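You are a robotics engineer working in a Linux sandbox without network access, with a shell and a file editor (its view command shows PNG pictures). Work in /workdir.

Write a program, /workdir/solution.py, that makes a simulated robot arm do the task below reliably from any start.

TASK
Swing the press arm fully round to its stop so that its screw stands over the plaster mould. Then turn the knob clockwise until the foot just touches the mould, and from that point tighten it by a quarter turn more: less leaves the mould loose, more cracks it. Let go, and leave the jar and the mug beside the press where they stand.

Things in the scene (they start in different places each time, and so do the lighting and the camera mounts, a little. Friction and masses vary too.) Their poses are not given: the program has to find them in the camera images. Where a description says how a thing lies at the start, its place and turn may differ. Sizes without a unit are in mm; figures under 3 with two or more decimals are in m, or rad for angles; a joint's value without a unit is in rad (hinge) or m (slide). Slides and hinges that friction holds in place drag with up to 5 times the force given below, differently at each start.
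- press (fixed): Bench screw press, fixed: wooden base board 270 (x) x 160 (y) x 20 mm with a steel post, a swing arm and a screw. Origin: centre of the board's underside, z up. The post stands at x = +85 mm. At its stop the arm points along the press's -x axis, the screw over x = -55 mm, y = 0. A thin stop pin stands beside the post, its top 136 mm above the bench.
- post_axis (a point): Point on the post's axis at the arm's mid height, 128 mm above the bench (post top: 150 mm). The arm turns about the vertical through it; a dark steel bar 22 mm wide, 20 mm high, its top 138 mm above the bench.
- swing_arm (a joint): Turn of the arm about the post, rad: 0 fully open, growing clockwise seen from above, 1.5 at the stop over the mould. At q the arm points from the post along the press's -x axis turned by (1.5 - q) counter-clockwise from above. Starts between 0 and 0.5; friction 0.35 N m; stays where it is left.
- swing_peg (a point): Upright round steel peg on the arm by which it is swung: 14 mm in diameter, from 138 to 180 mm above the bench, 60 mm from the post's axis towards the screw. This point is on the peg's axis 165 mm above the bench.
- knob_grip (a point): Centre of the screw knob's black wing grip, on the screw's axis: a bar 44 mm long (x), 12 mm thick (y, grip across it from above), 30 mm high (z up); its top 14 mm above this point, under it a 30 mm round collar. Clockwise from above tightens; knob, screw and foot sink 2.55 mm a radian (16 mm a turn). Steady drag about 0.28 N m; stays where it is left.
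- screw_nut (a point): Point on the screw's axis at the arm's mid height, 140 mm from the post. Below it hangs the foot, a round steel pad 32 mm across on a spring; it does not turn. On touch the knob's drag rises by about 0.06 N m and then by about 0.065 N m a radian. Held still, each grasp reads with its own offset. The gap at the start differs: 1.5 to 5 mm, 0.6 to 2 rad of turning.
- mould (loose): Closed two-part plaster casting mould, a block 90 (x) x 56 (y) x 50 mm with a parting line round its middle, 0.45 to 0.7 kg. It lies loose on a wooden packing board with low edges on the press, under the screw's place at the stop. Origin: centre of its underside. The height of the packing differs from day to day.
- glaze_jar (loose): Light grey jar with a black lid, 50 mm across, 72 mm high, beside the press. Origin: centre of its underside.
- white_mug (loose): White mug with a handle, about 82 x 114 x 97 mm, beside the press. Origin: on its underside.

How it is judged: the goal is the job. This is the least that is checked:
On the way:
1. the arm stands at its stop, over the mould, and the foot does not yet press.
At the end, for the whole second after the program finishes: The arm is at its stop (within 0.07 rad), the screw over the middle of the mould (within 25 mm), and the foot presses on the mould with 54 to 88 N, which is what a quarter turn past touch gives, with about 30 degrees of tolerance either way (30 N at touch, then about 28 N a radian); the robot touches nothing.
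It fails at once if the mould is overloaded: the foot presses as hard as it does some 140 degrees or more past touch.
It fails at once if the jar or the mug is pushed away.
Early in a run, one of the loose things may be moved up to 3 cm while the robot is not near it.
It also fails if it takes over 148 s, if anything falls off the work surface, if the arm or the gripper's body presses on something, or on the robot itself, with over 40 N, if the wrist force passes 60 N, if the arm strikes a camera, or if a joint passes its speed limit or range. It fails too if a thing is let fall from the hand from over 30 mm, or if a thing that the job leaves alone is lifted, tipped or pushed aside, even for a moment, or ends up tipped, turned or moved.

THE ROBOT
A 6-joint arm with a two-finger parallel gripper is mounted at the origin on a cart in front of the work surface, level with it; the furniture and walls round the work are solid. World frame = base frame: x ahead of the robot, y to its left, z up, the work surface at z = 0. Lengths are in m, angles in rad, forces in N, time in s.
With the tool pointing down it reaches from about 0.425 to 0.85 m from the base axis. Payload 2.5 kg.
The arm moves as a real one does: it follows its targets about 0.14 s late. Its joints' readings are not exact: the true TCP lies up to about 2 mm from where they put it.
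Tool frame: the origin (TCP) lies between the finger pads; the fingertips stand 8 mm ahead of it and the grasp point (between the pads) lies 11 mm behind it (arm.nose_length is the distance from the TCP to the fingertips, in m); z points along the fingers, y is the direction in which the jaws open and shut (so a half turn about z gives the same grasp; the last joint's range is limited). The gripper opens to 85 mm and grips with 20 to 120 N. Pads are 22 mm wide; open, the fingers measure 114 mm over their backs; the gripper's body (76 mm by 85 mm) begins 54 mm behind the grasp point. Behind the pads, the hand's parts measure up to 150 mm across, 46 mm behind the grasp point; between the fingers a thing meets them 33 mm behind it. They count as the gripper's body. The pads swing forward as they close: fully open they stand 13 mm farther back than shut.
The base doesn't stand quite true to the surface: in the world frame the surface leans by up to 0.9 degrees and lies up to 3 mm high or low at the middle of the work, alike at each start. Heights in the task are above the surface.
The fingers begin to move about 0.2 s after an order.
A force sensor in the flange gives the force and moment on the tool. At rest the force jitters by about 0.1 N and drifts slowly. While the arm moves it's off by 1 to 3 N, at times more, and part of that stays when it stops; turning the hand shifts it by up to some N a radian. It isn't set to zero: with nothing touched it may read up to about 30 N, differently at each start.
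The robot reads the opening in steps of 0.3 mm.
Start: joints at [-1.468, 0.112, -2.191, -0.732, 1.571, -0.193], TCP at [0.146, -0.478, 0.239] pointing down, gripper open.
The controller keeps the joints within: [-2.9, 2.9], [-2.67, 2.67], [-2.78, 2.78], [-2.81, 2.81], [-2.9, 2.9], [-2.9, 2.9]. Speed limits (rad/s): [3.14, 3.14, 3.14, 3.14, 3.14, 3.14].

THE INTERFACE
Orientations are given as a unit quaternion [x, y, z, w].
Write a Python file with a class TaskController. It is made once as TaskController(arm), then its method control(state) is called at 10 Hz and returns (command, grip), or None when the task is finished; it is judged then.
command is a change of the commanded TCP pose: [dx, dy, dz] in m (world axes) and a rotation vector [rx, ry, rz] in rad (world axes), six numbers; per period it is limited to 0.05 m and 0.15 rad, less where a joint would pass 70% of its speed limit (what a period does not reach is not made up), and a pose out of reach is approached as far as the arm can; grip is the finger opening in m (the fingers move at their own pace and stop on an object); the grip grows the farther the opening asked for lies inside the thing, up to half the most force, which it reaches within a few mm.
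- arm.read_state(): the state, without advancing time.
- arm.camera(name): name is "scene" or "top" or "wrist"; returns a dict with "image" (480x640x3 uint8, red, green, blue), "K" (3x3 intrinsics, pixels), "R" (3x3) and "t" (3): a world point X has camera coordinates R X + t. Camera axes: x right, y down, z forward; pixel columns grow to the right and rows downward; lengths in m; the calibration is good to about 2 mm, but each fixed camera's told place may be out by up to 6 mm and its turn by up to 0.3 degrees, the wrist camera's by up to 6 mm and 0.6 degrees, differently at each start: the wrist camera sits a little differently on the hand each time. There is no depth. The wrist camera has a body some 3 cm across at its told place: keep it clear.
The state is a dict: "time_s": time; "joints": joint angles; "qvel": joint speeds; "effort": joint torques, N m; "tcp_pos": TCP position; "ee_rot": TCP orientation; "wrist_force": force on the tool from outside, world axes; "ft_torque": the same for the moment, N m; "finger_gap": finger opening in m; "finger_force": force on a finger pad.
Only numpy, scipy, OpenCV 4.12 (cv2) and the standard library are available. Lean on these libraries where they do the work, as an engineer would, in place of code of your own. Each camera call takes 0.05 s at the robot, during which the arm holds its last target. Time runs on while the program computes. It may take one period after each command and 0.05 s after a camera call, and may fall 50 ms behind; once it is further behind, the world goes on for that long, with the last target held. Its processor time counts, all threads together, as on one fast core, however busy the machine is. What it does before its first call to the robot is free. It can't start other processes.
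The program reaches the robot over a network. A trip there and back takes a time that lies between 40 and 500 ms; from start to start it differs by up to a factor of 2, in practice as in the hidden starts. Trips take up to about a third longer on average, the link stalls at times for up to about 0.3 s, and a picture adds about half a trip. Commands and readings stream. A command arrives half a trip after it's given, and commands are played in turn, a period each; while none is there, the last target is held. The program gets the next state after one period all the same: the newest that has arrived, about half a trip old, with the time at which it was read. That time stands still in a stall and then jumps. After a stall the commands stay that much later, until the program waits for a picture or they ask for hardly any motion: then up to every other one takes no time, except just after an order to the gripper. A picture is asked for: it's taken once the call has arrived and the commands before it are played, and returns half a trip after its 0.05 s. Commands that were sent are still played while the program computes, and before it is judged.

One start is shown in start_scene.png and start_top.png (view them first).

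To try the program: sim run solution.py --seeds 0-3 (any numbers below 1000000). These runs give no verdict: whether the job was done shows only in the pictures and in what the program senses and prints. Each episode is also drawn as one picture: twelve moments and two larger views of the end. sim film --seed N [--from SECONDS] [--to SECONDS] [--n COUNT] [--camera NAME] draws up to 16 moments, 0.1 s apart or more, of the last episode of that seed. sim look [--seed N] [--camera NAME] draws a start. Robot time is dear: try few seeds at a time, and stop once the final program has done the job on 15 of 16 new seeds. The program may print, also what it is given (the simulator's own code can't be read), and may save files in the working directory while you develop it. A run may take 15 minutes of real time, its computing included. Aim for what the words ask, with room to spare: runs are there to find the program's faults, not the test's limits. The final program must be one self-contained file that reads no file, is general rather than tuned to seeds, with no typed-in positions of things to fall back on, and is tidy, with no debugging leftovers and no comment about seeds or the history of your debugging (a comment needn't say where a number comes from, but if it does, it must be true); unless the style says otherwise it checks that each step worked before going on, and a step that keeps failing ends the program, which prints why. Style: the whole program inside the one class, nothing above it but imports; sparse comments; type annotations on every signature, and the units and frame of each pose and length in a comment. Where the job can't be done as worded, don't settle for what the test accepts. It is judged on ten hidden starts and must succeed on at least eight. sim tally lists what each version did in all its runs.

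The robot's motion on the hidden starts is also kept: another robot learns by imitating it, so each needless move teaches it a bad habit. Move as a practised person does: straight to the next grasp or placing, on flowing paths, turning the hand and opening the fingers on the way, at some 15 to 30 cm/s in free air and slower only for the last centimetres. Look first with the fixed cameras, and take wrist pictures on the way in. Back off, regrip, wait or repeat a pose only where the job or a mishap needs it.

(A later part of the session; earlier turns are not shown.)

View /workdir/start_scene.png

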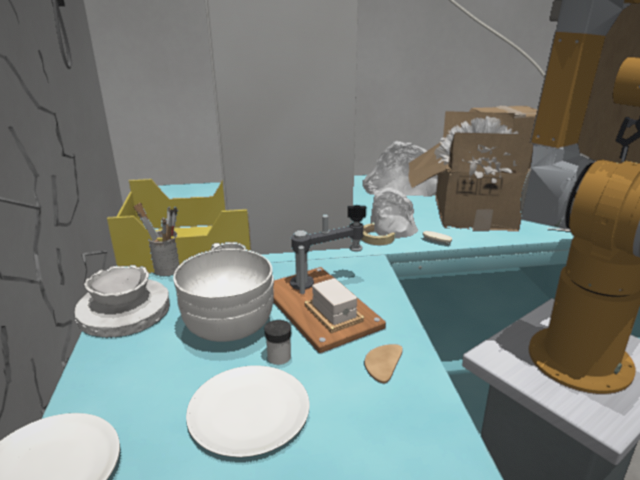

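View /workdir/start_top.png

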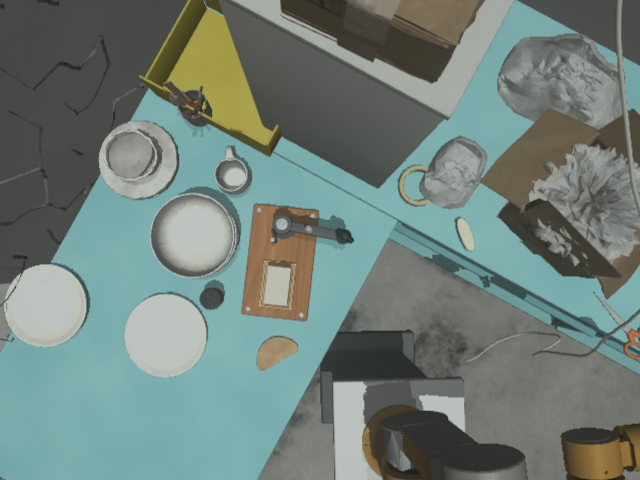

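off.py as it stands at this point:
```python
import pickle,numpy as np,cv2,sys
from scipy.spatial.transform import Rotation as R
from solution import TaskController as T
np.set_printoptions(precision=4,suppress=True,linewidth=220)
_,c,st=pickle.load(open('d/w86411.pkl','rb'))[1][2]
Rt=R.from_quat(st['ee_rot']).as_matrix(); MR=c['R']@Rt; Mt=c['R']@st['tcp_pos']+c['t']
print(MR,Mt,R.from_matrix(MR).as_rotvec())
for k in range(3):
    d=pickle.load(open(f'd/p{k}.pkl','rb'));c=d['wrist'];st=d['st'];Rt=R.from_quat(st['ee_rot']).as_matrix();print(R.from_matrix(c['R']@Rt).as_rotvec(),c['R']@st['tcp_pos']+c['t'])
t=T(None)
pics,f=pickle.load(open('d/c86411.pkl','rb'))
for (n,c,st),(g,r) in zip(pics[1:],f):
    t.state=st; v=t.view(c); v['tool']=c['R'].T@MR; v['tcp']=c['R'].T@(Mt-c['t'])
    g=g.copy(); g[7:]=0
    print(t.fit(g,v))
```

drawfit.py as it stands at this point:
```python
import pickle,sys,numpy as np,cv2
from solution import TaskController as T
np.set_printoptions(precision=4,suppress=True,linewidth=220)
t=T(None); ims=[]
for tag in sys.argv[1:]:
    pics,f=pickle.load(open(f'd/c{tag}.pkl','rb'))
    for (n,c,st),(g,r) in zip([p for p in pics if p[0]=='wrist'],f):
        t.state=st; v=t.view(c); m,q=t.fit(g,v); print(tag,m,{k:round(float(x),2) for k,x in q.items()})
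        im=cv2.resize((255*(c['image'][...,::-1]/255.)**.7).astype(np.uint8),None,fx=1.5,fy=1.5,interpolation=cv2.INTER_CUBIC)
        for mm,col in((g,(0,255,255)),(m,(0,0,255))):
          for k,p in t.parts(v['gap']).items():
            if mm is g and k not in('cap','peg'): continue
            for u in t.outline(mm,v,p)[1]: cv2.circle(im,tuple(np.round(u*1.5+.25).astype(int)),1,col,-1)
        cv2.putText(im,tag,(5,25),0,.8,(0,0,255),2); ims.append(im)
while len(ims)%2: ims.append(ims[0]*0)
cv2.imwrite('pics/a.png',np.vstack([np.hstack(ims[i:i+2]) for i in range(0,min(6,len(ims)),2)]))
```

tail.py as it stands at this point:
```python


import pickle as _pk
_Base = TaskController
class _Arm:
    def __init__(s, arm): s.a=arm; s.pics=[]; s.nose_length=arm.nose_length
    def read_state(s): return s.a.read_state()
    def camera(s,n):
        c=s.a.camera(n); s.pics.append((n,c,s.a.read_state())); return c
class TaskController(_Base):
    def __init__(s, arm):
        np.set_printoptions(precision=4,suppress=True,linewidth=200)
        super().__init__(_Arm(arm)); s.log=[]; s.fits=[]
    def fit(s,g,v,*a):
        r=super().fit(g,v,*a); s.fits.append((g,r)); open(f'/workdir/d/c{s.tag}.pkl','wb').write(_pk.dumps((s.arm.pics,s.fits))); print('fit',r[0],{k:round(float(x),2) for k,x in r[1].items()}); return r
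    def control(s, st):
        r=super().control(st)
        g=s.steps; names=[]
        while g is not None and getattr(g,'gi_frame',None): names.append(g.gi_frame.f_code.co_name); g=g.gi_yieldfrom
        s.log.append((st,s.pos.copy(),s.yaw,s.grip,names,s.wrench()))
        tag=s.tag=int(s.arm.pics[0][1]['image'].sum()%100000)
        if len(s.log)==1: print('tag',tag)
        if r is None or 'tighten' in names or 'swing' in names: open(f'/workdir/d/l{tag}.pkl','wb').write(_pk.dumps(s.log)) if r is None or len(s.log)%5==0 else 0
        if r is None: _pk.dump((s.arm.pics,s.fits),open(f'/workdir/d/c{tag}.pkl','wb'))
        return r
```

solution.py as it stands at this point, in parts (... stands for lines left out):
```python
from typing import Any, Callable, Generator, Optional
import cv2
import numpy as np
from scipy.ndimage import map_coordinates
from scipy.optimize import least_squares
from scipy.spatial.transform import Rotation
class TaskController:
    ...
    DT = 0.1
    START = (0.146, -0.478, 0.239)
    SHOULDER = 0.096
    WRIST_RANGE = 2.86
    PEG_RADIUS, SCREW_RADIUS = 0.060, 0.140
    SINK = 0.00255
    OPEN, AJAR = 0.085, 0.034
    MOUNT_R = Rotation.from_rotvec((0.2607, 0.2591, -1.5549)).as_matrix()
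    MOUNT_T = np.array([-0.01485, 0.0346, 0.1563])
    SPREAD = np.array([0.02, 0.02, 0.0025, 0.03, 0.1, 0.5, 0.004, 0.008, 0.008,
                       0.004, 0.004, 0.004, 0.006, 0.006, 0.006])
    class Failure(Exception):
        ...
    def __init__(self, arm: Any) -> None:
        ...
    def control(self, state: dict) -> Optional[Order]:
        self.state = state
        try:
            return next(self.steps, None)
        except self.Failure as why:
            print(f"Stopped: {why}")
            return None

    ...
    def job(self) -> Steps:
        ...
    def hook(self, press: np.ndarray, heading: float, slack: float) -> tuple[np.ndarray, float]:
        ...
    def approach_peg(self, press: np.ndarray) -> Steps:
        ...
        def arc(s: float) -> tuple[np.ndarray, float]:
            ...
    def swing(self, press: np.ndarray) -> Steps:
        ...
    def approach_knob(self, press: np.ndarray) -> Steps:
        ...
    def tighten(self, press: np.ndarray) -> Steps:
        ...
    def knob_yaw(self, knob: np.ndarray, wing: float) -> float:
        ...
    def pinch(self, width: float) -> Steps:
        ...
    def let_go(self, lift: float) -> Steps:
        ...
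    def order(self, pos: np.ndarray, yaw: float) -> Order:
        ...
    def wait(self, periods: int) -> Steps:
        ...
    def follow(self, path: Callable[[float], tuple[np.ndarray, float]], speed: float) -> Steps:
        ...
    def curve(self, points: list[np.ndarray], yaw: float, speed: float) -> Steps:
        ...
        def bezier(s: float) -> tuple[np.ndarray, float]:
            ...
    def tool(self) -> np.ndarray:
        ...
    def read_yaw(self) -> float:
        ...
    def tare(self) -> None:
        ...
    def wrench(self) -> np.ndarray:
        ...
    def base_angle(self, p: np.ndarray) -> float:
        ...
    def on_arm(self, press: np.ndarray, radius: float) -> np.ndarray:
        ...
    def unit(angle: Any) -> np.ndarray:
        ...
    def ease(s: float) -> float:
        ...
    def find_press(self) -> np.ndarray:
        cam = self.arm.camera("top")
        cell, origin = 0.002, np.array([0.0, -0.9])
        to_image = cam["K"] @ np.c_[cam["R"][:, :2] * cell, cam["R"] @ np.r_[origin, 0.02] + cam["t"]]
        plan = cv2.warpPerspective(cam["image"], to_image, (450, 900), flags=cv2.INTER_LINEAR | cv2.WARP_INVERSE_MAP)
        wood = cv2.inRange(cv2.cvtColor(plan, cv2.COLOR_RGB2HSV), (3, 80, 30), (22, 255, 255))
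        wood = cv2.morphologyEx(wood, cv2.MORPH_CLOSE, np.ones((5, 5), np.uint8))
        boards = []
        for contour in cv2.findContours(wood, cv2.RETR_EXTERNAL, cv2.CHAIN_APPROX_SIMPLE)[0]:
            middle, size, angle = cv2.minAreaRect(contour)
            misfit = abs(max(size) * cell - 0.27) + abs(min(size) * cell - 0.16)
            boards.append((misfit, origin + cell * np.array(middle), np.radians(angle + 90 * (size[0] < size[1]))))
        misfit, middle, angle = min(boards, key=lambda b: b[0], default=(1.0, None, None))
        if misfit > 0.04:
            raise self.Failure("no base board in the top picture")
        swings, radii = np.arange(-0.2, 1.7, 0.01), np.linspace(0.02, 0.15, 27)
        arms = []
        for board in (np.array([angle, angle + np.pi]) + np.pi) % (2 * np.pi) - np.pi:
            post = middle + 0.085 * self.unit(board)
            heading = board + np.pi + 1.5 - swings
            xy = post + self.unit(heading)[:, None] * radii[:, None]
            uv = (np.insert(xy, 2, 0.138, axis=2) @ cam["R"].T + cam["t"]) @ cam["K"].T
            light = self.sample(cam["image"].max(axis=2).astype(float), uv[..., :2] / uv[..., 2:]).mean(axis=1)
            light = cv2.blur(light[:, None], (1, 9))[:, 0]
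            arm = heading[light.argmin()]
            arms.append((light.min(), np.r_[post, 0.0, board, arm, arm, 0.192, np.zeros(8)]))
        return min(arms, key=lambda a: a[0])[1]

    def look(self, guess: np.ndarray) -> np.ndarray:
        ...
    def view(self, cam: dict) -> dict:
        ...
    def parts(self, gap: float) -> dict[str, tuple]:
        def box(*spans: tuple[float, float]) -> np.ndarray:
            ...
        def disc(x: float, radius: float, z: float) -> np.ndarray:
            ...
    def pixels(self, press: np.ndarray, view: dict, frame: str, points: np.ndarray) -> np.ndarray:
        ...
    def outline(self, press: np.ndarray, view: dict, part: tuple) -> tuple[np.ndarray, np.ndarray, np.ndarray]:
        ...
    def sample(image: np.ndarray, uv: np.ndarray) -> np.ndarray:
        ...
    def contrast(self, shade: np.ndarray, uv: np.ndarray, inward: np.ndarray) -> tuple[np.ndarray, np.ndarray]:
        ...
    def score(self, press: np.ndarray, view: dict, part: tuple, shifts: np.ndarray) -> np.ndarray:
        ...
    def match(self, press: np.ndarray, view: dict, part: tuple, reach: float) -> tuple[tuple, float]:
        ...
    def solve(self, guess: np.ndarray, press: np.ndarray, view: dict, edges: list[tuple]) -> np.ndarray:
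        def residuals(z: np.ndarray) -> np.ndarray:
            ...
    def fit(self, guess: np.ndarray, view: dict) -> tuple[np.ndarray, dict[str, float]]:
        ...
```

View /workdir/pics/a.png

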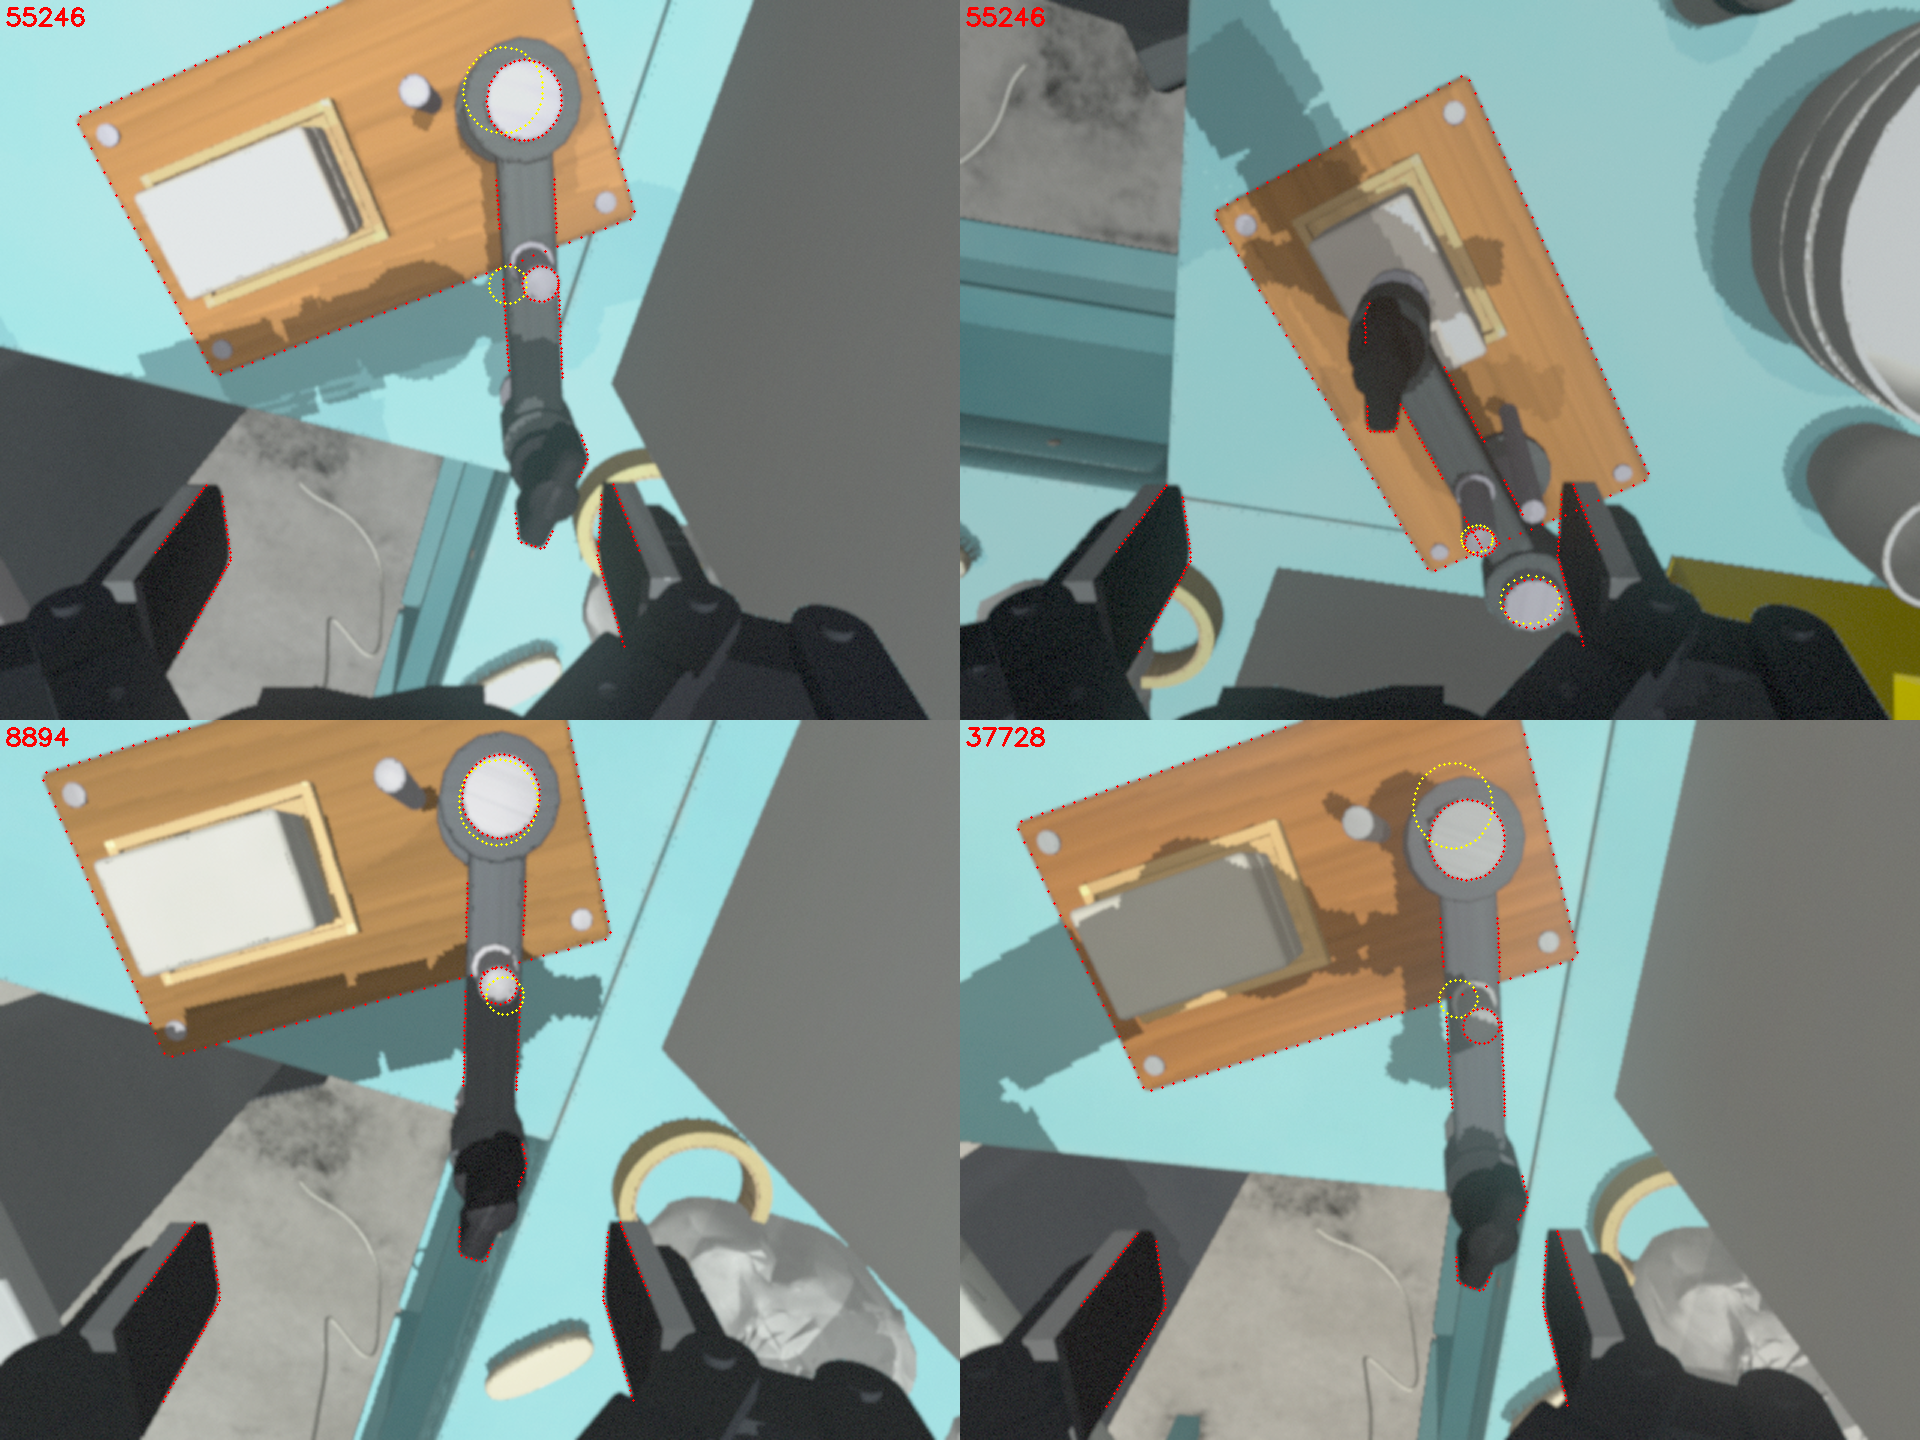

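```bash
cd /workdir; cat > comp.py <<'E'
import pickle,sys,numpy as np
from scipy.spatial.transform import Rotation as Rot
np.set_printoptions(precision=2,suppress=True,linewidth=220)
A=[];B=[]
for tag in sys.argv[1:]:
    L=[l for l in pickle.load(open(f'd/l{tag}.pkl','rb')) if 'swing' in l[4]]
    Y=np.array([l[2] for l in L]);P=np.array([l[1] for l in L])
    print(tag)
    for i,(st,p,y,g,n,w) in enumerate(L):
        R=Rot.from_quat(st['ee_rot']).as_matrix(); yr=np.arctan2(R[1,0],R[0,0])
        if yr>Y[2]: continue
        pc=np.array([np.interp(-yr,-Y,P[:,k]) for k in range(3)])
        Q=Rot.from_euler('z',st['joints'][0]).as_matrix()
        d=(st['tcp_pos']-pc)@Q*1e3; F=w[0]@Q; M=w[1]@Q
        if i%2==0: print(round(yr,2),d,F,M,R[:,2]@Q*1e3,'Ftool',w[0]@R,'Mtool',w[1]@R,round(st['finger_force'],1))
        A.append(np.r_[F,M[:2]]);B.append(d)
A=np.array(A);B=np.array(B)
for c in ([0,1],[0,1,2],[3,4]):
    X=np.linalg.lstsq(A[:,c],B,rcond=None)[0]; print(X.T,(A[:,c]@X-B).std(0))
E
python3 comp.py 55246 37728 80666 8894
```

```text
55246
1.22 [ 1.11 -1.39 -0.52] [12.94 -4.1  -7.16] [-0.5  -1.74  0.06] [   -0.3     -1.96 -1000.  ] Ftool [ 2.34 13.36  7.17] Mtool [-1.78  0.35 -0.06] 6.0
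1.01 [ 0.85 -2.37 -0.45] [10.97 -7.63 -7.62] [-0.78 -1.64  0.09] [  -0.43   -3.92 -999.99] Ftool [ 1.46 13.26  7.64] Mtool [-1.75  0.49 -0.09] 6.0
0.8 [ 0.6  -3.14 -0.43] [  9.61 -10.12  -7.74] [-1.03 -1.61  0.15] [  -0.34   -5.54 -999.98] Ftool [ 1.94 13.79  7.79] Mtool [-1.77  0.71 -0.14] 6.0
0.61 [-0.15 -3.48 -0.26] [  6.35 -11.1  -10.21] [-1.19 -1.27  0.16] [  -0.12   -6.21 -999.98] Ftool [ 1.47 12.65 10.28] Mtool [-1.6   0.69 -0.15] 5.7
0.39 [-0.58 -5.03 -0.41] [ -0.88 -16.6   -5.9 ] [-1.88 -0.31  0.01] [  -0.79  -10.32 -999.95] Ftool [-3.54 16.18  6.07] Mtool [-1.91  0.   -0.01] 6.1
0.25 [-1.17 -5.7  -0.58] [ -9.89 -16.24  -0.29] [-2.34  1.03 -0.26] [  -1.65  -13.03 -999.91] Ftool [-10.08  16.12   0.52] Mtool [-2.33 -1.06  0.25] 6.6
0.14 [-1.82 -6.07 -0.69] [-17.82 -16.93   4.41] [-2.59  2.23 -0.49] [  -2.42  -14.31 -999.89] Ftool [-15.84  18.86  -4.13] Mtool [-2.82 -1.94  0.47] 7.3
0.1 [-2.07 -5.98 -0.72] [-19.85 -16.54   5.97] [-2.58  2.65 -0.56] [  -2.71  -14.33 -999.89] Ftool [-17.01  19.53  -5.68] Mtool [-2.96 -2.22  0.53] 7.5
0.07 [-2.18 -5.85 -0.76] [-20.11 -15.96   6.7 ] [-2.5   2.7  -0.54] [  -2.86  -14.07 -999.9 ] Ftool [-16.72  19.57  -6.41] Mtool [-2.96 -2.19  0.51] 7.5
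0.05 [-2.19 -5.71 -0.81] [-19.68 -15.96   6.26] [-2.38  2.57 -0.51] [  -2.94  -13.74 -999.9 ] Ftool [-15.87  19.84  -5.98] Mtool [-2.87 -2.01  0.48] 7.3
0.02 [-2.29 -5.57 -0.84] [-19.98 -15.12   6.14] [-2.34  2.64 -0.49] [  -3.1   -13.58 -999.9 ] Ftool [-15.8   19.53  -5.87] Mtool [-2.9  -2.02  0.47] 7.3
0.01 [-2.3  -5.51 -0.88] [-21.34 -14.18   6.37] [-2.32  2.8  -0.52] [  -3.16  -13.51 -999.9 ] Ftool [-17.09  19.18  -6.11] Mtool [-2.95 -2.14  0.49] 7.4
-0.03 [-2.57 -6.64 -1.03] [-24.27 -18.34   8.39] [-2.95  3.34 -0.59] [  -3.81  -16.36 -999.86] Ftool [-17.9   24.73  -8.  ] Mtool [-3.79 -2.35  0.54] 9.6
-0.05 [-2.78 -7.82 -1.16] [-27.1  -20.43   9.44] [-3.42  3.71 -0.63] [  -4.36  -19.27 -999.8 ] Ftool [-19.43  28.    -8.93] Mtool [-4.4  -2.48  0.58] 11.2
37728
0.95 [ 1.15 -2.64 -0.59] [10.42 -5.72 -7.91] [-0.76 -1.63  0.11] [  -0.78   -3.98 -999.99] Ftool [ 3.34 11.4   7.93] Mtool [-1.69  0.62 -0.1 ] 5.9
0.76 [ 0.32 -2.84 -0.53] [11.12 -8.74 -8.44] [-0.83 -1.76  0.2 ] [  -0.64   -4.9  -999.99] Ftool [ 4.65 13.33  8.48] Mtool [-1.66  1.03 -0.19] 5.8
0.57 [-0.24 -3.28 -0.42] [  9.92 -11.09 -10.05] [-1.04 -1.49  0.2 ] [  -0.45   -5.8  -999.98] Ftool [ 5.45 13.81 10.1 ] Mtool [-1.5   1.03 -0.19] 5.6
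0.37 [-0.57 -4.73 -0.55] [  4.51 -15.05  -7.16] [-1.67 -0.7   0.05] [  -1.     -9.58 -999.95] Ftool [ 2.51 15.45  7.3 ] Mtool [-1.75  0.48 -0.04] 6.0
0.17 [-1.39 -6.03 -0.79] [ -6.19 -17.06  -0.06] [-2.36  1.11 -0.3 ] [  -2.22  -13.5  -999.91] Ftool [-4.78 17.51  0.3 ] Mtool [-2.44 -0.92  0.29] 7.0
-0.01 [-2.28 -5.37 -0.99] [-16.21 -14.89   7.74] [-2.24  2.88 -0.63] [  -3.41  -13.53 -999.9 ] Ftool [-11.45  18.9   -7.48] Mtool [-2.96 -2.16  0.6 ] 7.6
-0.09 [-2.5  -4.73 -1.08] [-16.96 -13.5    7.9 ] [-1.98  3.   -0.61] [  -3.67  -12.65 -999.91] Ftool [-10.86  18.86  -7.67] Mtool [-2.94 -2.08  0.57] 7.5
-0.13 [-2.6  -4.47 -1.11] [-17.63 -12.88   8.23] [-1.85  3.04 -0.6 ] [  -3.77  -12.25 -999.92] Ftool [-10.92  19.    -8.01] Mtool [-2.92 -2.05  0.57] 7.4
-0.16 [-2.68 -4.23 -1.1 ] [-18.21 -12.49   8.37] [-1.76  3.2  -0.62] [  -3.81  -11.64 -999.92] Ftool [-11.08  19.19  -8.15] Mtool [-2.97 -2.14  0.59] 7.5
-0.17 [-2.73 -4.02 -1.08] [-19.24 -12.12   9.72] [-1.71  3.36 -0.64] [  -3.83  -11.25 -999.93] Ftool [-11.8   19.55  -9.51] Mtool [-3.03 -2.25  0.61] 7.5
80666
0.83 [ 1.38 -4.49 -0.49] [ 15.08 -11.4  -10.67] [-1.33 -2.37  0.29] [   0.01   -7.75 -999.97] Ftool [ 6.76 17.6  10.76] Mtool [-2.39  1.3  -0.28] 8.1
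0.53 [ 0.01 -5.61 -0.47] [ 10.61 -15.43 -12.21] [-1.85 -1.74  0.31] [  -0.25  -10.9  -999.94] Ftool [ 6.95 17.28 12.37] Mtool [-2.19  1.29 -0.29] 7.8
0.33 [-0.7  -7.55 -0.73] [  0.35 -19.62  -4.87] [-2.74 -0.17  0.02] [  -1.47  -16.11 -999.87] Ftool [ 0.17 19.54  5.18] Mtool [-2.75  0.15 -0.01] 8.6
0.11 [-2.43 -8.83 -1.11] [-20.88 -21.8   10.52] [-3.56  3.66 -0.73] [  -3.95  -20.83 -999.78] Ftool [-15.08  26.36  -9.98] Mtool [-4.33 -2.72  0.67] 11.3
-0.06 [-3.07 -6.78 -1.39] [-24.58 -15.86  12.36] [-2.73  4.32 -0.74] [  -5.02  -17.82 -999.83] Ftool [-15.93  24.73 -11.95] Mtool [-4.26 -2.84  0.68] 10.9
-0.13 [-3.14 -5.57 -1.42] [-23.84 -14.01  12.34] [-2.32  4.3  -0.68] [  -5.02  -15.21 -999.87] Ftool [-14.13  23.94 -12.01] Mtool [-4.1  -2.67  0.63] 10.4
-0.18 [-3.2  -4.94 -1.41] [-23.82 -13.27  11.74] [-2.1   4.32 -0.65] [  -5.    -13.86 -999.89] Ftool [-13.3   23.95 -11.44] Mtool [-4.05 -2.58  0.6 ] 10.2
-0.21 [-3.25 -4.62 -1.38] [-24.65 -12.28  13.13] [-1.99  4.43 -0.66] [  -4.97  -13.17 -999.9 ] Ftool [-13.91  23.93 -12.85] Mtool [-4.09 -2.63  0.61] 10.3
-0.24 [-3.28 -4.15 -1.33] [-25.6  -11.81  13.64] [-1.83  4.57 -0.67] [  -4.9   -12.16 -999.91] Ftool [-14.16  24.52 -13.37] Mtool [-4.12 -2.7   0.62] 10.2
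-0.26 [-3.41 -4.1  -1.35] [-28.15 -12.01  16.05] [-2.02  5.09 -0.72] [  -5.11  -12.42 -999.91] Ftool [-15.44  26.61 -15.75] Mtool [-4.65 -2.9   0.66] 11.5
-0.29 [-4.12 -5.44 -1.55] [-37.36 -15.6   21.97] [-2.78  6.84 -0.94] [  -6.51  -15.74 -999.85] Ftool [-19.74  35.65 -21.48] Mtool [-6.41 -3.69  0.85] 15.8
8894
0.97 [ 1.24 -2.55 -0.42] [ 16.48  -5.45 -12.94] [-0.78 -2.4   0.21] [  -0.48   -4.26 -999.99] Ftool [ 6.9  15.91 12.95] Mtool [-2.32  1.01 -0.2 ] 8.1
0.78 [ 0.89 -3.28 -0.39] [ 18.27  -7.45 -13.65] [-1.03 -2.47  0.31] [  -0.38   -6.04 -999.98] Ftool [10.45 16.71 13.69] Mtool [-2.28  1.39 -0.29] 8.1
0.58 [ 0.37 -4.55  0.04] [ 14.16 -11.2  -13.19] [-1.59 -1.91  0.26] [   0.67   -9.42 -999.96] Ftool [ 8.72 15.72 13.3 ] Mtool [-2.21  1.14 -0.24] 8.0
0.36 [-0.16 -6.39 -0.17] [  7.07 -15.27  -7.24] [-2.47 -0.79  0.08] [  -0.21  -14.52 -999.89] Ftool [ 4.66 16.07  7.46] Mtool [-2.56  0.4  -0.06] 8.4
0.19 [-1.13 -7.64 -0.45] [ -3.56 -18.43   1.26] [-3.24  1.19 -0.31] [  -1.5   -19.04 -999.82] Ftool [-2.86 18.57 -0.91] Mtool [-3.29 -1.07  0.29] 9.4
0.09 [-1.87 -7.9  -0.58] [-11.2  -17.49   7.45] [-3.51  2.57 -0.57] [  -2.3   -20.47 -999.79] Ftool [-8.55 19.07 -7.06] Mtool [-3.84 -2.05  0.53] 10.2
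0.03 [-2.39 -7.8  -0.63] [-16.08 -17.48  11.06] [-3.56  3.53 -0.74] [  -2.8   -20.7  -999.78] Ftool [-12.01  20.7  -10.65] Mtool [-4.22 -2.71  0.68] 10.8
0.0 [-2.49 -7.58 -0.69] [-15.34 -16.34  10.5 ] [-3.4   3.42 -0.69] [  -3.01  -20.23 -999.79] Ftool [-11.    19.72 -10.12] Mtool [-4.12 -2.53  0.63] 10.6
-0.02 [-2.71 -7.5  -0.72] [-18.37 -16.43  12.6 ] [-3.43  3.93 -0.79] [  -3.21  -20.25 -999.79] Ftool [-13.33  20.97 -12.2 ] Mtool [-4.35 -2.9   0.72] 11.0
-0.04 [-2.75 -7.28 -0.8 ] [-17.26 -15.07  12.11] [-3.28  3.86 -0.75] [  -3.42  -19.8  -999.8 ] Ftool [-12.12  19.67 -11.75] Mtool [-4.26 -2.76  0.69] 10.8
-0.07 [-2.78 -7.03 -0.89] [-16.52 -14.81  10.92] [-3.1   3.61 -0.68] [  -3.61  -19.21 -999.81] Ftool [-11.04  19.44 -10.58] Mtool [-4.07 -2.47  0.62] 10.4
-0.09 [-2.94 -6.9  -0.91] [-18.92 -14.94  13.31] [-3.1   4.08 -0.76] [  -3.77  -19.21 -999.81] Ftool [-12.78  20.68 -12.95] Mtool [-4.29 -2.82  0.7 ] 10.8
-0.11 [-3.06 -7.27 -0.99] [-19.83 -16.49  13.43] [-3.42  4.26 -0.76] [  -4.11  -20.25 -999.79] Ftool [-12.67  22.71 -13.01] Mtool [-4.71 -2.79  0.69] 12.0
[[0.09 0.05]
 [0.   0.38]
 [0.02 0.04]] [0.38 0.68 0.28]
[[ 0.05  0.06 -0.06]
 [-0.12  0.43 -0.19]
 [ 0.02  0.04 -0.  ]] [0.34 0.48 0.28]
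[[ 0.26 -0.55]
 [ 2.59  0.22]
 [ 0.25 -0.09]] [0.31 0.33 0.32]
```

```bash
cd /workdir; cp solution.py old1.py; cat > solution.py <<'E'
from typing import Any, Callable, Generator, Optional

import cv2
import numpy as np
from scipy.interpolate import BPoly
from scipy.ndimage import map_coordinates
from scipy.optimize import least_squares
from scipy.spatial.transform import Rotation


class TaskController:
    """Pulls the press arm to its stop with one finger, then tightens the knob by feel.

    Lengths are in m, angles in rad, forces in N, all in the world frame unless noted.
    The tool always points down, so a pose is [x, y, z, yaw of the tool's x axis].
    """

    Order = tuple[np.ndarray, float]
    Steps = Generator[Order, None, Any]

    DT = 0.1  # s
    START = (0.146, -0.478, 0.239)  # m, world: the TCP as commanded at the start
    SHOULDER = 0.096  # m, sideways offset of the arm's plane from the base axis
    WRIST_RANGE = 2.86  # rad, used part of the last joint's range
    FLANGE = 0.18  # m, along the tool axis from the force sensor to the pads
    OPEN, WIDE, AJAR = 0.085, 0.062, 0.034  # m, finger openings
    # m/N, how the TCP yields; axes: outward in the arm's plane, sideways, up
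    COMPLIANCE = 1e-3 * np.array([[0.16, 0.0, 0.08], [0.0, 0.38, 0.0], [0.08, 0.0, 0.15]])
    # Tool frame to the wrist camera's told frame (m)
    MOUNT_R = Rotation.from_rotvec((0.2607, 0.2591, -1.5549)).as_matrix()
    MOUNT_T = np.array([-0.01485, 0.0346, 0.1563])

    PEG_RADIUS, SCREW_RADIUS = 0.060, 0.140  # m, from the post's axis
    SINK = 0.00255  # m per rad of the knob

    # A press estimate holds: post x, y and bench height (m, world); headings of board, arm and
    # wing (rad, world); wing top above the bench (m); bench lean about x, y (rad, world);
    # the wrist camera's errors of place (3, m) and turn (3, rad) in its own frame.
    BENCH, BOARD, ARM, WING, WING_TOP = 2, 3, 4, 5, 6
    ROUGH = np.r_[0.02, 0.02, 0.0025, 0.03, 0.1, 0.5, 0.003, [0.008] * 2, [0.004] * 3, [0.006] * 3]
    FINE = np.r_[0.001, 0.001, 0.001, 0.004, 0.1, 0.3, 0.001, [0.003] * 2, [0.0005] * 3, [0.002] * 3]

    class Failure(Exception):
        pass

    def __init__(self, arm: Any) -> None:
        self.arm = arm
        self.state: dict = {}
        self.pose = np.r_[self.START, 0.0]  # as commanded
        self.grip = self.OPEN
        self.bias = np.zeros((2, 3))  # N and N m, tool frame
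        self.steps = self.job()

    def control(self, state: dict) -> Optional[Order]:
        self.state = state
        try:
            return next(self.steps, None)
        except self.Failure as why:
            print(f"Stopped: {why}")
            return None

    # The job

    def job(self) -> Steps:
        self.pose[3] = self.read_yaw()
        press = self.find_press()
        yield from self.travel(press)
        press = yield from self.look(press, self.ROUGH)
        for _ in range(3):
            press = yield from self.swing(press)
            press = yield from self.look(press, self.FINE)
            if press[self.ARM] - press[self.BOARD] - np.pi < 0.035:
                break
        else:
            raise self.Failure("the press arm does not reach its stop")
        yield from self.take_knob(press)
        try:
            yield from self.tighten()
        except self.Failure:
            yield from self.let_go()
            raise
        yield from self.let_go()

    def travel(self, press: np.ndarray) -> Steps:
        """Arcs round the base, high and close in, to a view of the press from above the peg."""
        goal = self.hook(press, press[self.ARM], 0.0)
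        goal[:2] += 0.02 * self.unit(press[self.ARM] - 0.6)
        goal[2] = 0.26
        # Polar poses: radius (m), bearing (rad), height (m), yaw (rad)
        start, end = (np.r_[np.hypot(*p[:2]), np.arctan2(p[1], p[0]), p[2:]] for p in (self.pose, goal))
        nodes = start + np.outer((0, 0.08, 0.35, 0.75, 1, 1), end - start)
        nodes[1:5, 0] = 0.46, 0.44, 0.42, min(0.46, end[0])
        nodes[1:5, 2] = 0.37, 0.41, 0.33, 0.28
        polar = BPoly(nodes[:, None], (0, 1))
        yield from self.follow(lambda s: np.r_[polar(s)[0] * self.unit(polar(s)[1]), polar(s)[2:]], 0.28)

    def swing(self, press: np.ndarray) -> Steps:
        """Pulls the peg round with the inside of one open finger and rises to a view of the knob."""
        start, stop = press[self.ARM], press[self.BOARD] + np.pi
        yield from self.descend(self.hook(press, start, 0.008))
        rest = self.hook(press, stop, 0.0)[:2] - press[:2]
        turn = speed = pull = extra = 0.0
        drags = []
        while True:
            load = 2 * self.state["finger_force"]  # the reading is the mean of both pads
            arm = self.state["tcp_pos"][:2] - press[:2]
            left = np.arctan2(rest[0] * arm[1] - rest[1] * arm[0], rest @ arm)
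            if left > 0.06 and load > 2:
                drags.append(load)
            drag = np.median(drags[-7:]) if drags else 10.0
            if left < 0.06 and load > drag + 4 or load > 42 or extra > 30:
                break
            speed = min(speed + 0.25, 0.75, 0.12 + 4 * (start - stop - turn))
            turn = min(turn + speed * self.DT, start - stop)
            pull += np.clip(drag - pull, -2.5, 2.5)
            extra += 0.8 * (turn == start - stop)
            pose = self.hook(press, start - turn, 0.008 * max(1 - turn / 0.2, 0))
            pose[:3] += self.give((pull + extra) * np.r_[self.unit(start - turn - np.pi / 2), 0])
            yield self.order(pose)
        print("swing", round(left, 3), "load", round(load, 1), "drag", round(drag, 1), "extra", round(extra, 1))
        press = press.copy()
        press[[self.ARM, self.WING]] += stop + max(left, 0) - start
        free = self.hook(press, press[self.ARM], 0.01)
        view = self.knob_pose(press, 0.0)
        view[2] = 0.26  # m
        clear = np.r_[free[:2], view[2] - 0.01, (free[3] + view[3]) / 2]
        yield from self.curve([free, free + (0, 0, 0.06, 0), clear, view], 0.2)
        return press

    def take_knob(self, press: np.ndarray) -> Steps:
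        self.grip = self.AJAR
        yield from self.descend(self.knob_pose(press, 0.15))
        yield from self.pinch()

    def tighten(self) -> Steps:
        """Turns the knob clockwise to a quarter turn past the step in its drag."""
        zero, turn, speed = self.pose[3], 0.0, 0.0  # zero: the yaw at which the turn counts as 0
        room = self.WRIST_RANGE - (self.base_angle(self.pose) - zero)
        angles, torques, touch = [], [], None
        while touch is None or turn < touch + np.pi / 2 - 1e-6:
            force, moment = self.wrench()
            seen = zero - self.read_yaw()
            if seen > 0.12 and self.state["qvel"][5] > 0.2 and (touch is None or seen < touch + 0.7):
                angles.append(seen)
                torques.append(moment[2])
                touch = self.find_touch(np.array(angles), np.array(torques)) or touch
            if touch is None and seen > 2.45:
                raise self.Failure("the foot does not meet the mould")
            goal = 2.55 if touch is None else touch + np.pi / 2
            if turn >= room and touch is not None:
                if goal - turn < 0.1:
                    break
                yield from self.regrip()
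                zero, room, speed = zero + np.pi, room + np.pi, 0.0
                continue
            speed = min(speed + 0.3, 0.6, 0.2 + 4 * abs(min(goal, room) - turn))
            step = np.clip(min(goal, room) - turn, 0, speed * self.DT)
            turn += step
            # Yield to side loads, read from the moment, which drifts less than the force
            load = np.array([-moment[1] / self.FLANGE, moment[0] / self.FLANGE, force[2]])
            yield self.order(self.pose + np.r_[7e-6 * load - (0, 0, self.SINK * step), -step])
        print("touch", touch, "turn", turn, "room", room)

    @staticmethod
    def find_touch(angles: np.ndarray, torques: np.ndarray) -> Optional[float]:
        """The turn (rad) at which the drag steps up, if it has, allowing for the sensor's drift."""
        best, touch = 0.0, None
        for onset in np.arange(0.25, angles[-1] - 0.3, 0.02):
            near = abs(angles - onset) < 0.6
            x, y = angles[near] - onset, torques[near]
            if (x < 0.02).sum() < 3 or (x > 0.1).sum() < 3:
                continue
            terms = np.c_[np.ones(len(x)), x, np.clip(x / 0.1, 0, 1)]
            y = y - 0.065 * np.maximum(x, 0)
            fit = np.linalg.lstsq(terms, y, rcond=None)[0]
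            noise = np.sqrt(0.004 ** 2 + np.mean((y - terms @ fit) ** 2))
            clarity = fit[2] / noise / np.sqrt(np.linalg.inv(terms.T @ terms)[2, 2])
            if fit[2] > 0.03 and clarity > max(best, 5):
                best, touch = clarity, onset
        return touch

    def regrip(self) -> Steps:
        yield from self.release(self.WIDE)
        yield from self.curve([self.pose + (0, 0, 0, np.pi)], 0.1)
        yield from self.pinch()

    def pinch(self) -> Steps:
        self.grip = 0.0
        for _ in range(30):
            yield self.order(self.pose)
            gap = self.state["finger_gap"]
            if gap > 0.026:
                self.bias = np.array([self.state["wrist_force"], self.state["ft_torque"]]) @ self.tool()
            elif 0.007 < gap < 0.016 and self.state["finger_force"] > 30:
                return
        yield from self.let_go()
        raise self.Failure("the fingers do not hold the wing grip")

    def release(self, opening: float) -> Steps:
        yield self.order(self.pose)
        self.grip = opening
        for _ in range(3 + round(20 * opening)):
            yield self.order(self.pose)

    def let_go(self) -> Steps:
        yield from self.release(self.AJAR)
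        yield from self.curve([self.pose + (0, 0, 0.06, 0)], 0.15)
        for _ in range(20):
            if self.state["finger_gap"] > 0.025 and self.state["finger_force"] < 1:
                return
            yield self.order(self.pose)
        raise self.Failure("the fingers do not come free of the knob")

    # Poses (m and rad, world)

    def hook(self, press: np.ndarray, heading: float, slack: float) -> np.ndarray:
        """Open hand, camera towards the post, with the trailing pad `slack` behind the peg."""
        ahead = self.OPEN / 2 - 0.005 - slack
        xy = press[:2] + self.PEG_RADIUS * self.unit(heading) + ahead * self.unit(heading - np.pi / 2)
        return np.r_[xy, press[self.BENCH] + 0.150, heading - np.pi]

    def knob_pose(self, press: np.ndarray, skew: float) -> np.ndarray:
        """Jaws across the wing (within `skew`), with the most room to turn clockwise."""
        xy = press[:2] + self.SCREW_RADIUS * self.unit(press[self.ARM])
        limit = self.base_angle(xy) + self.WRIST_RANGE
        yaw = min(limit + skew - (limit + skew - press[self.WING]) % np.pi, limit)
        return np.r_[xy, press[self.BENCH] + press[self.WING_TOP] - 0.014, yaw]

    def base_angle(self, p: np.ndarray) -> float:
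        return np.arctan2(p[1], p[0]) - np.arcsin(self.SHOULDER / np.hypot(p[0], p[1]))

    def give(self, force: np.ndarray) -> np.ndarray:
        """How far the command must lead the TCP for the hand to exert this force."""
        axes = Rotation.from_euler("z", self.base_angle(self.pose)).as_matrix()
        return axes @ self.COMPLIANCE @ axes.T @ force

    @staticmethod
    def unit(angle: Any) -> np.ndarray:
        return np.stack([np.cos(angle), np.sin(angle)], axis=-1)

    # Motion and touch

    def order(self, pose: np.ndarray) -> Order:
        change, self.pose = pose - self.pose, pose.copy()
        return np.r_[change[:3], 0.0, 0.0, change[3]], self.grip

    def follow(self, path: Callable[[float], np.ndarray], speed: float) -> Steps:
        """Runs along path(0..1) at `speed` m/s and at most 1.4 rad/s, easing in and out."""
        s = np.linspace(0, 1, 50)
        moves = np.diff([path(k) for k in s], axis=0)
        spans = np.maximum(np.linalg.norm(moves[:, :3], axis=1) / speed, abs(moves[:, 3]) / 1.4)
        time = np.r_[0, np.cumsum(spans)]
        periods = int(time[-1] / self.DT) + 1
        pace = np.convolve(np.ones(periods), np.ones(min(periods, 4) + 1))
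        for t in np.cumsum(pace) / pace.sum() * time[-1]:
            yield self.order(path(np.interp(t, time, s)))

    def curve(self, poses: list[np.ndarray], speed: float) -> Steps:
        yield from self.follow(BPoly(np.array([self.pose] + poses)[:, None], (0, 1)), speed)

    def descend(self, goal: np.ndarray) -> Steps:
        above = np.r_[goal[:2], self.pose[2], goal[3]]
        if abs(goal[3] - self.pose[3]) > 0.4:
            yield from self.curve([above], 0.2)
        yield from self.curve([(3 * above + goal) / 4, (above + goal) / 2, goal], 0.16)

    def tool(self) -> np.ndarray:
        return Rotation.from_quat(self.state["ee_rot"]).as_matrix()

    def read_yaw(self) -> float:
        x = self.tool()[:, 0]
        return self.pose[3] + (np.arctan2(x[1], x[0]) - self.pose[3] + np.pi) % (2 * np.pi) - np.pi

    def wrench(self) -> np.ndarray:
        return np.array([self.state["wrist_force"], self.state["ft_torque"]]) - self.bias @ self.tool().T

    # Vision

    def find_press(self) -> np.ndarray:
        """A rough estimate from the top camera: the wooden board, and the dark arm on its post."""
        cam = self.arm.camera("top")
        cell, origin = 0.002, np.array([0.0, -0.9])  # m, world: plan view at the board's top
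        to_image = cam["K"] @ np.c_[cam["R"][:, :2] * cell, cam["R"] @ np.r_[origin, 0.02] + cam["t"]]
        plan = cv2.warpPerspective(cam["image"], to_image, (450, 900),
                                   flags=cv2.INTER_LINEAR | cv2.WARP_INVERSE_MAP)
        wood = cv2.inRange(cv2.cvtColor(plan, cv2.COLOR_RGB2HSV), (3, 80, 30), (22, 255, 255))
        wood = cv2.morphologyEx(wood, cv2.MORPH_CLOSE, np.ones((5, 5), np.uint8))
        boards = []
        for contour in cv2.findContours(wood, cv2.RETR_EXTERNAL, cv2.CHAIN_APPROX_SIMPLE)[0]:
            middle, size, angle = cv2.minAreaRect(contour)
            misfit = abs(max(size) * cell - 0.27) + abs(min(size) * cell - 0.16)
            boards.append((misfit, origin + cell * np.array(middle), np.radians(angle + 90 * (size[0] < size[1]))))
        misfit, middle, angle = min(boards, key=lambda b: b[0], default=(1.0, None, None))
        if misfit > 0.04:
            raise self.Failure("no base board in the top picture")
        light = cam["image"].max(axis=2).astype(float)
        swings, radii = np.arange(-0.2, 1.7, 0.01), np.linspace(0.02, 0.15, 27)
        arms = []
        for board in (angle + np.array([0, np.pi]) + np.pi) % (2 * np.pi) - np.pi:
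            post = middle + 0.085 * self.unit(board)
            headings = board + np.pi + 1.5 - swings
            xy = post + self.unit(headings)[:, None] * radii[:, None]
            uv = (np.insert(xy, 2, 0.138, axis=2) @ cam["R"].T + cam["t"]) @ cam["K"].T
            rays = cv2.blur(self.sample(light, uv[..., :2] / uv[..., 2:]).mean(axis=1, keepdims=True), (1, 9))
            arm = headings[rays.argmin()]
            arms.append((rays.min(), np.r_[post, 0.0, board, arm, arm, 0.192, np.zeros(8)]))
        return min(arms, key=lambda a: a[0])[1]

    def look(self, guess: np.ndarray, spread: np.ndarray) -> Steps:
        """Refines the estimate with a wrist picture; a poor one is taken again from higher up."""
        for attempt in range(3):
            if attempt:
                yield from self.curve([self.pose + (0, 0, 0.025, 0)], 0.15)
            cam = self.arm.camera("wrist")
            self.state = self.arm.read_state()
            press, found = self.fit(guess, self.view(cam), spread)
            needed = ["board", "bar", "left pad", "right pad"] + ["cap" if spread is self.ROUGH else "wing"]
            if min(found[name] for name in needed) > 0.45:
                return press
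        raise self.Failure("the wrist camera does not make out the press")

    def view(self, cam: dict) -> dict:
        rgb = cv2.GaussianBlur(cam["image"].astype(np.float32), (0, 0), 0.8)
        light = rgb.max(axis=2) + 25
        shades = {"light": light, "dark": -light, "red": rgb[..., 0] + 25, "wood": rgb[..., 0] - rgb[..., 2] + 280}
        return dict(cam, shades=shades)

    def parts(self) -> dict[str, tuple]:
        """Convex parts as they appear in pictures: frame, corners (m), shade, usable part of the outline.

        Board and arm frames lie on the bench at the post, the wing's at its top, the pads in the tool frame.
        """
        def box(*spans: tuple[float, float]) -> np.ndarray:
            return np.stack(np.meshgrid(*spans), axis=-1).reshape(-1, 3)

        def disc(x: float, radius: float, z: float) -> np.ndarray:
            return np.insert(radius * self.unit(np.arange(24) * np.pi / 12) + (x, 0), 2, z, axis=1)

        parts = {
            "cap": (self.ARM, disc(0, 0.0135, 0.153), "light", None),
            "peg": (self.ARM, disc(self.PEG_RADIUS, 0.0062, 0.184), "red", None),
            "bar": (self.ARM, box((0, 0.14), (-0.011, 0.011), (0.1255, 0.1405)), "dark",
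                    lambda p: (abs(p[:, 0] - 0.07) < 0.042) & (abs(p[:, 0] - self.PEG_RADIUS) > 0.01)),
            "board": (self.BOARD, box((-0.22, 0.05), (-0.08, 0.08), (0, 0.02)), "wood", None),
            "wing": (self.WING, box((-0.021, 0.021), (-0.005, 0.005), (-0.028, 0)), "dark",
                     lambda p: (abs(p[:, 0]) > 0.011) & (p[:, 2] > -0.02)),
        }
        for name, side in (("left pad", 1), ("right pad", -1)):
            parts[name] = (None, box((-0.0116, 0.0104), (side * 0.0428, side * 0.044), (-0.049, -0.0114)), "dark",
                           lambda p: (p[:, 2] > -0.041) & ((p[:, 2] < -0.0154) | (p[:, 0] < 0.006)))
        return parts

    def pixels(self, press: np.ndarray, view: dict, frame: Optional[int], points: np.ndarray) -> np.ndarray:
        if frame is None:
            p = points @ self.MOUNT_R.T + self.MOUNT_T
        else:
            c, s = self.unit(press[frame])
            p = points @ np.array([[c, s, 0], [-s, c, 0], [0, 0, 1]]) - (0, 0, 0.15)  # about the post's top
            if frame == self.WING:
                p += np.r_[self.SCREW_RADIUS * self.unit(press[self.ARM]), press[self.WING_TOP]]
            p += np.cross((press[7], press[8], 0), p) + press[:3] + (0, 0, 0.15)
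            p = p @ view["R"].T + view["t"]
        p -= press[9:12]
        p = (p + np.cross(press[12:15], p)) @ view["K"].T
        return p[:, :2] / p[:, 2:]

    def outline(self, press: np.ndarray, view: dict, part: tuple) -> tuple[np.ndarray, np.ndarray, np.ndarray]:
        """Points along a part's silhouette: in its own frame, in pixels, and their inward normals."""
        frame, corners, _, usable = part
        uv = self.pixels(press, view, frame, corners)
        hull = cv2.convexHull(uv.astype(np.float32), returnPoints=False)[:, 0]
        points, inward = [], []
        for i, j in zip(hull, np.roll(hull, -1)):
            edge = uv[j] - uv[i]
            count = max(1, int(np.hypot(*edge) / (8 if frame == self.BOARD else 3)))
            normal = np.array([-edge[1], edge[0]]) / np.hypot(*edge)
            points.append(corners[i] + np.outer((np.arange(count) + 0.5) / count, corners[j] - corners[i]))
            inward.append(np.tile(normal * np.sign(normal @ (uv.mean(axis=0) - uv[i])), (count, 1)))
        points, inward = np.vstack(points), np.vstack(inward)
        uv = self.pixels(press, view, frame, points)
        keep = ((uv > 4) & (uv < (635, 475))).all(axis=1) & (usable(points) if usable else True)
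        return points[keep], uv[keep], inward[keep]

    @staticmethod
    def sample(image: np.ndarray, uv: np.ndarray) -> np.ndarray:
        return map_coordinates(image, [uv[..., 1], uv[..., 0]], order=1, mode="nearest")

    def contrast(self, shade: np.ndarray, uv: np.ndarray, inward: np.ndarray) -> tuple[np.ndarray, np.ndarray]:
        inside, outside = self.sample(shade, uv + inward), self.sample(shade, uv - inward)
        return 2 * (inside - outside) / abs(inside + outside), inside - outside

    def score(self, press: np.ndarray, view: dict, part: tuple, shifts: np.ndarray) -> np.ndarray:
        _, uv, inward = self.outline(press, view, part)
        relative = self.contrast(view["shades"][part[2]], uv + shifts[:, None], 1.5 * inward)[0]
        return np.clip(relative, -0.5, 0.5).sum(axis=1) / max(len(uv), 1)

    def match(self, press: np.ndarray, view: dict, part: tuple, reach: float) -> tuple[tuple, float]:
        """The picture's edges within `reach` pixels of a part's outline, and the share found."""
        points, uv, inward = self.outline(press, view, part)
        offsets = np.arange(-reach, reach + 0.1, 0.25)
        line = uv[:, None] + offsets[:, None] * inward[:, None]
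        relative, plain = self.contrast(view["shades"][part[2]], line, inward[:, None])
        best = (relative if reach > 3 else plain).argmax(axis=1)
        found = (relative.max(axis=1) > 0.07) & (best > 0) & (best < len(offsets) - 1)
        edge = uv + offsets[best, None] * inward
        return (part[0], points[found], edge[found], inward[found]), found.sum() / max(len(uv), 1)

    def solve(self, guess: np.ndarray, spread: np.ndarray, press: np.ndarray, view: dict,
              edges: list[tuple], tolerance: float) -> np.ndarray:
        """Least squares on the edges, discounting those more than `tolerance` pixels off."""
        def miss(model: np.ndarray) -> np.ndarray:
            return np.concatenate([((self.pixels(model, view, frame, points) - uv) * inward).sum(axis=1)
                                   for frame, points, uv, inward in edges])

        weights = 0.67 / np.hypot(1, miss(press) / tolerance)
        result = least_squares(lambda z: np.r_[z, weights * miss(guess + z * spread)],
                               (press - guess) / spread, method="lm", max_nfev=20)
        return guess + spread * result.x

    def fit(self, guess: np.ndarray, view: dict, spread: np.ndarray) -> tuple[np.ndarray, dict[str, float]]:
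        """Fits the parts to a wrist picture; the open pads in it calibrate the camera's mount."""
        parts, press, edges = self.parts(), guess, []
        if spread is self.ROUGH:
            for names, reach in ((("left pad", "right pad"), 30), (("cap", "peg", "bar"), 48)):
                grid = np.mgrid[-reach:reach + 1:2, -reach:reach + 1:2].reshape(2, -1).T
                shift = grid[np.argmax(sum(self.score(press, view, parts[name], grid) for name in names))]
                for name in names:
                    points, uv, inward = self.outline(press, view, parts[name])
                    edges.append((parts[name][0], points, uv + shift, inward))
                press = self.solve(guess, spread, press, view, edges, np.inf)
        press = self.scan(press, view, parts["bar"], self.ARM, np.arange(-0.2, 0.2, 0.01))
        for reach in (8, 6, 4):
            edges = [self.match(press, view, part, reach)[0] for name, part in parts.items() if name != "wing"]
            press = self.solve(guess, spread, press, view, edges, reach / 2)
        press = self.scan(press, view, parts["wing"], self.WING, np.arange(-np.pi / 2, np.pi / 2, 0.05))
        for reach in (3, 2.5, 2.5):
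            edges = [self.match(press, view, part, reach)[0] for part in parts.values()]
            press = self.solve(guess, spread, press, view, edges, 0.75)
        return press, {name: self.match(press, view, part, 1.5)[1] for name, part in parts.items()}

    def scan(self, press: np.ndarray, view: dict, part: tuple, index: int, changes: np.ndarray) -> np.ndarray:
        models = press + np.outer(changes, np.arange(len(press)) == index)
        return max(models, key=lambda model: self.score(model, view, part, np.zeros((1, 2)))[0])
E
sed -i 's/s.pos.copy(),s.yaw,/s.pose[:3].copy(),s.pose[3],/' tail.py
sed -i "s/m,q=t.fit(g,v)/m,q=t.fit(g,v,t.ROUGH if g[9]==0 else t.FINE)/; s/t.parts(v\['gap'\])/t.parts()/" drawfit.py
cat > off.py <<'E'
import pickle,numpy as np,cv2,sys,time
from solution import TaskController as T
np.set_printoptions(precision=4,suppress=True,linewidth=220)
t=T(None); rng=np.random.default_rng(0)
for tag in sys.argv[1:]:
    pics,f=pickle.load(open(f'd/c{tag}.pkl','rb'))
    c=pics[1][1]; v=t.view(c); g=f[0][0]; t0=time.process_time(); m,q=t.fit(g,v,t.ROUGH); dt=time.process_time()-t0
    print(tag,m,np.round(list(q.values()),2),round(dt,2))
    out=[]
    for k in range(12):
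        gg=g.copy(); gg[:2]=m[:2]+rng.uniform(-.013,.013,2); gg[3]=m[3]+rng.uniform(-.025,.025); gg[4]=gg[5]=m[4]+rng.uniform(-.09,.09)
        mm,q=t.fit(gg,v,t.ROUGH); d=mm-m; out.append((round(np.hypot(*d[:2])*1e3,1),round(d[4],3),round(d[5],2)))
    print('   ',np.abs(out).max(0))
E
python3 off.py 55246 37728 80666 8894 86411
python3 - <<'E'
import pickle,numpy as np
from solution import TaskController as T
pics,f=pickle.load(open('d/c55246.pkl','rb')); c=pics[1][1]; m=f[0][1][0]
for uv in ((408,255),(483,0)):
    d=np.linalg.inv(c['K'])@np.r_[uv,1]; d=d-np.cross(m[12:15],d); o=c['R'].T@(m[9:12]-c['t']); d=c['R'].T@d
    print(o+d*(m[2]-o[2])/d[2])
E
```

```text
55246 [ 0.5902  0.2099 -0.0032  0.1148  4.5397  4.0871  0.1917  0.0023  0.0029 -0.001   0.0038 -0.0085  0.0005 -0.0038 -0.0042] [1.   1.   0.99 0.96 1.   0.92 1.  ] 0.26
    [0.1   0.001 0.   ]
37728 [ 0.5829  0.2133 -0.0026 -0.1053  4.3696  3.9167  0.1918  0.0036  0.0033  0.0031 -0.0009 -0.0043 -0.0005 -0.0035 -0.0025] [1.   0.67 1.   0.96 0.81 0.98 0.97] 0.25
    [0.1   0.001 0.01 ]
80666 [ 0.5736  0.2609 -0.0021 -0.1634  4.2638  3.8652  0.1925  0.0055  0.0026 -0.0011 -0.0025 -0.0065  0.0008  0.0017  0.0032] [1.   1.   1.   0.95 0.81 1.   0.98] 0.26
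    [0.1   0.001 0.01 ]
8894 [ 0.5418  0.1868 -0.0032  0.0458  4.4704  4.1406  0.1925  0.0041  0.0056 -0.0013  0.0013 -0.0018  0.     -0.0045 -0.0015] [0.94 0.79 0.92 0.95 0.77 1.   0.97] 0.24
    [0.1   0.001 0.01 ]
86411 [ 0.5274  0.1912 -0.0028 -0.4257  3.7868  3.7905  0.1926  0.0022  0.002  -0.0028 -0.0021 -0.0033  0.001  -0.0038 -0.0047] [1.   1.   0.89 0.82 1.   1.   0.97] 0.24
    [0.1   0.001 0.01 ]
[ 0.61909889  0.03127915 -0.00339724]
[ 0.71959319  0.23515726 -0.00339724]
```

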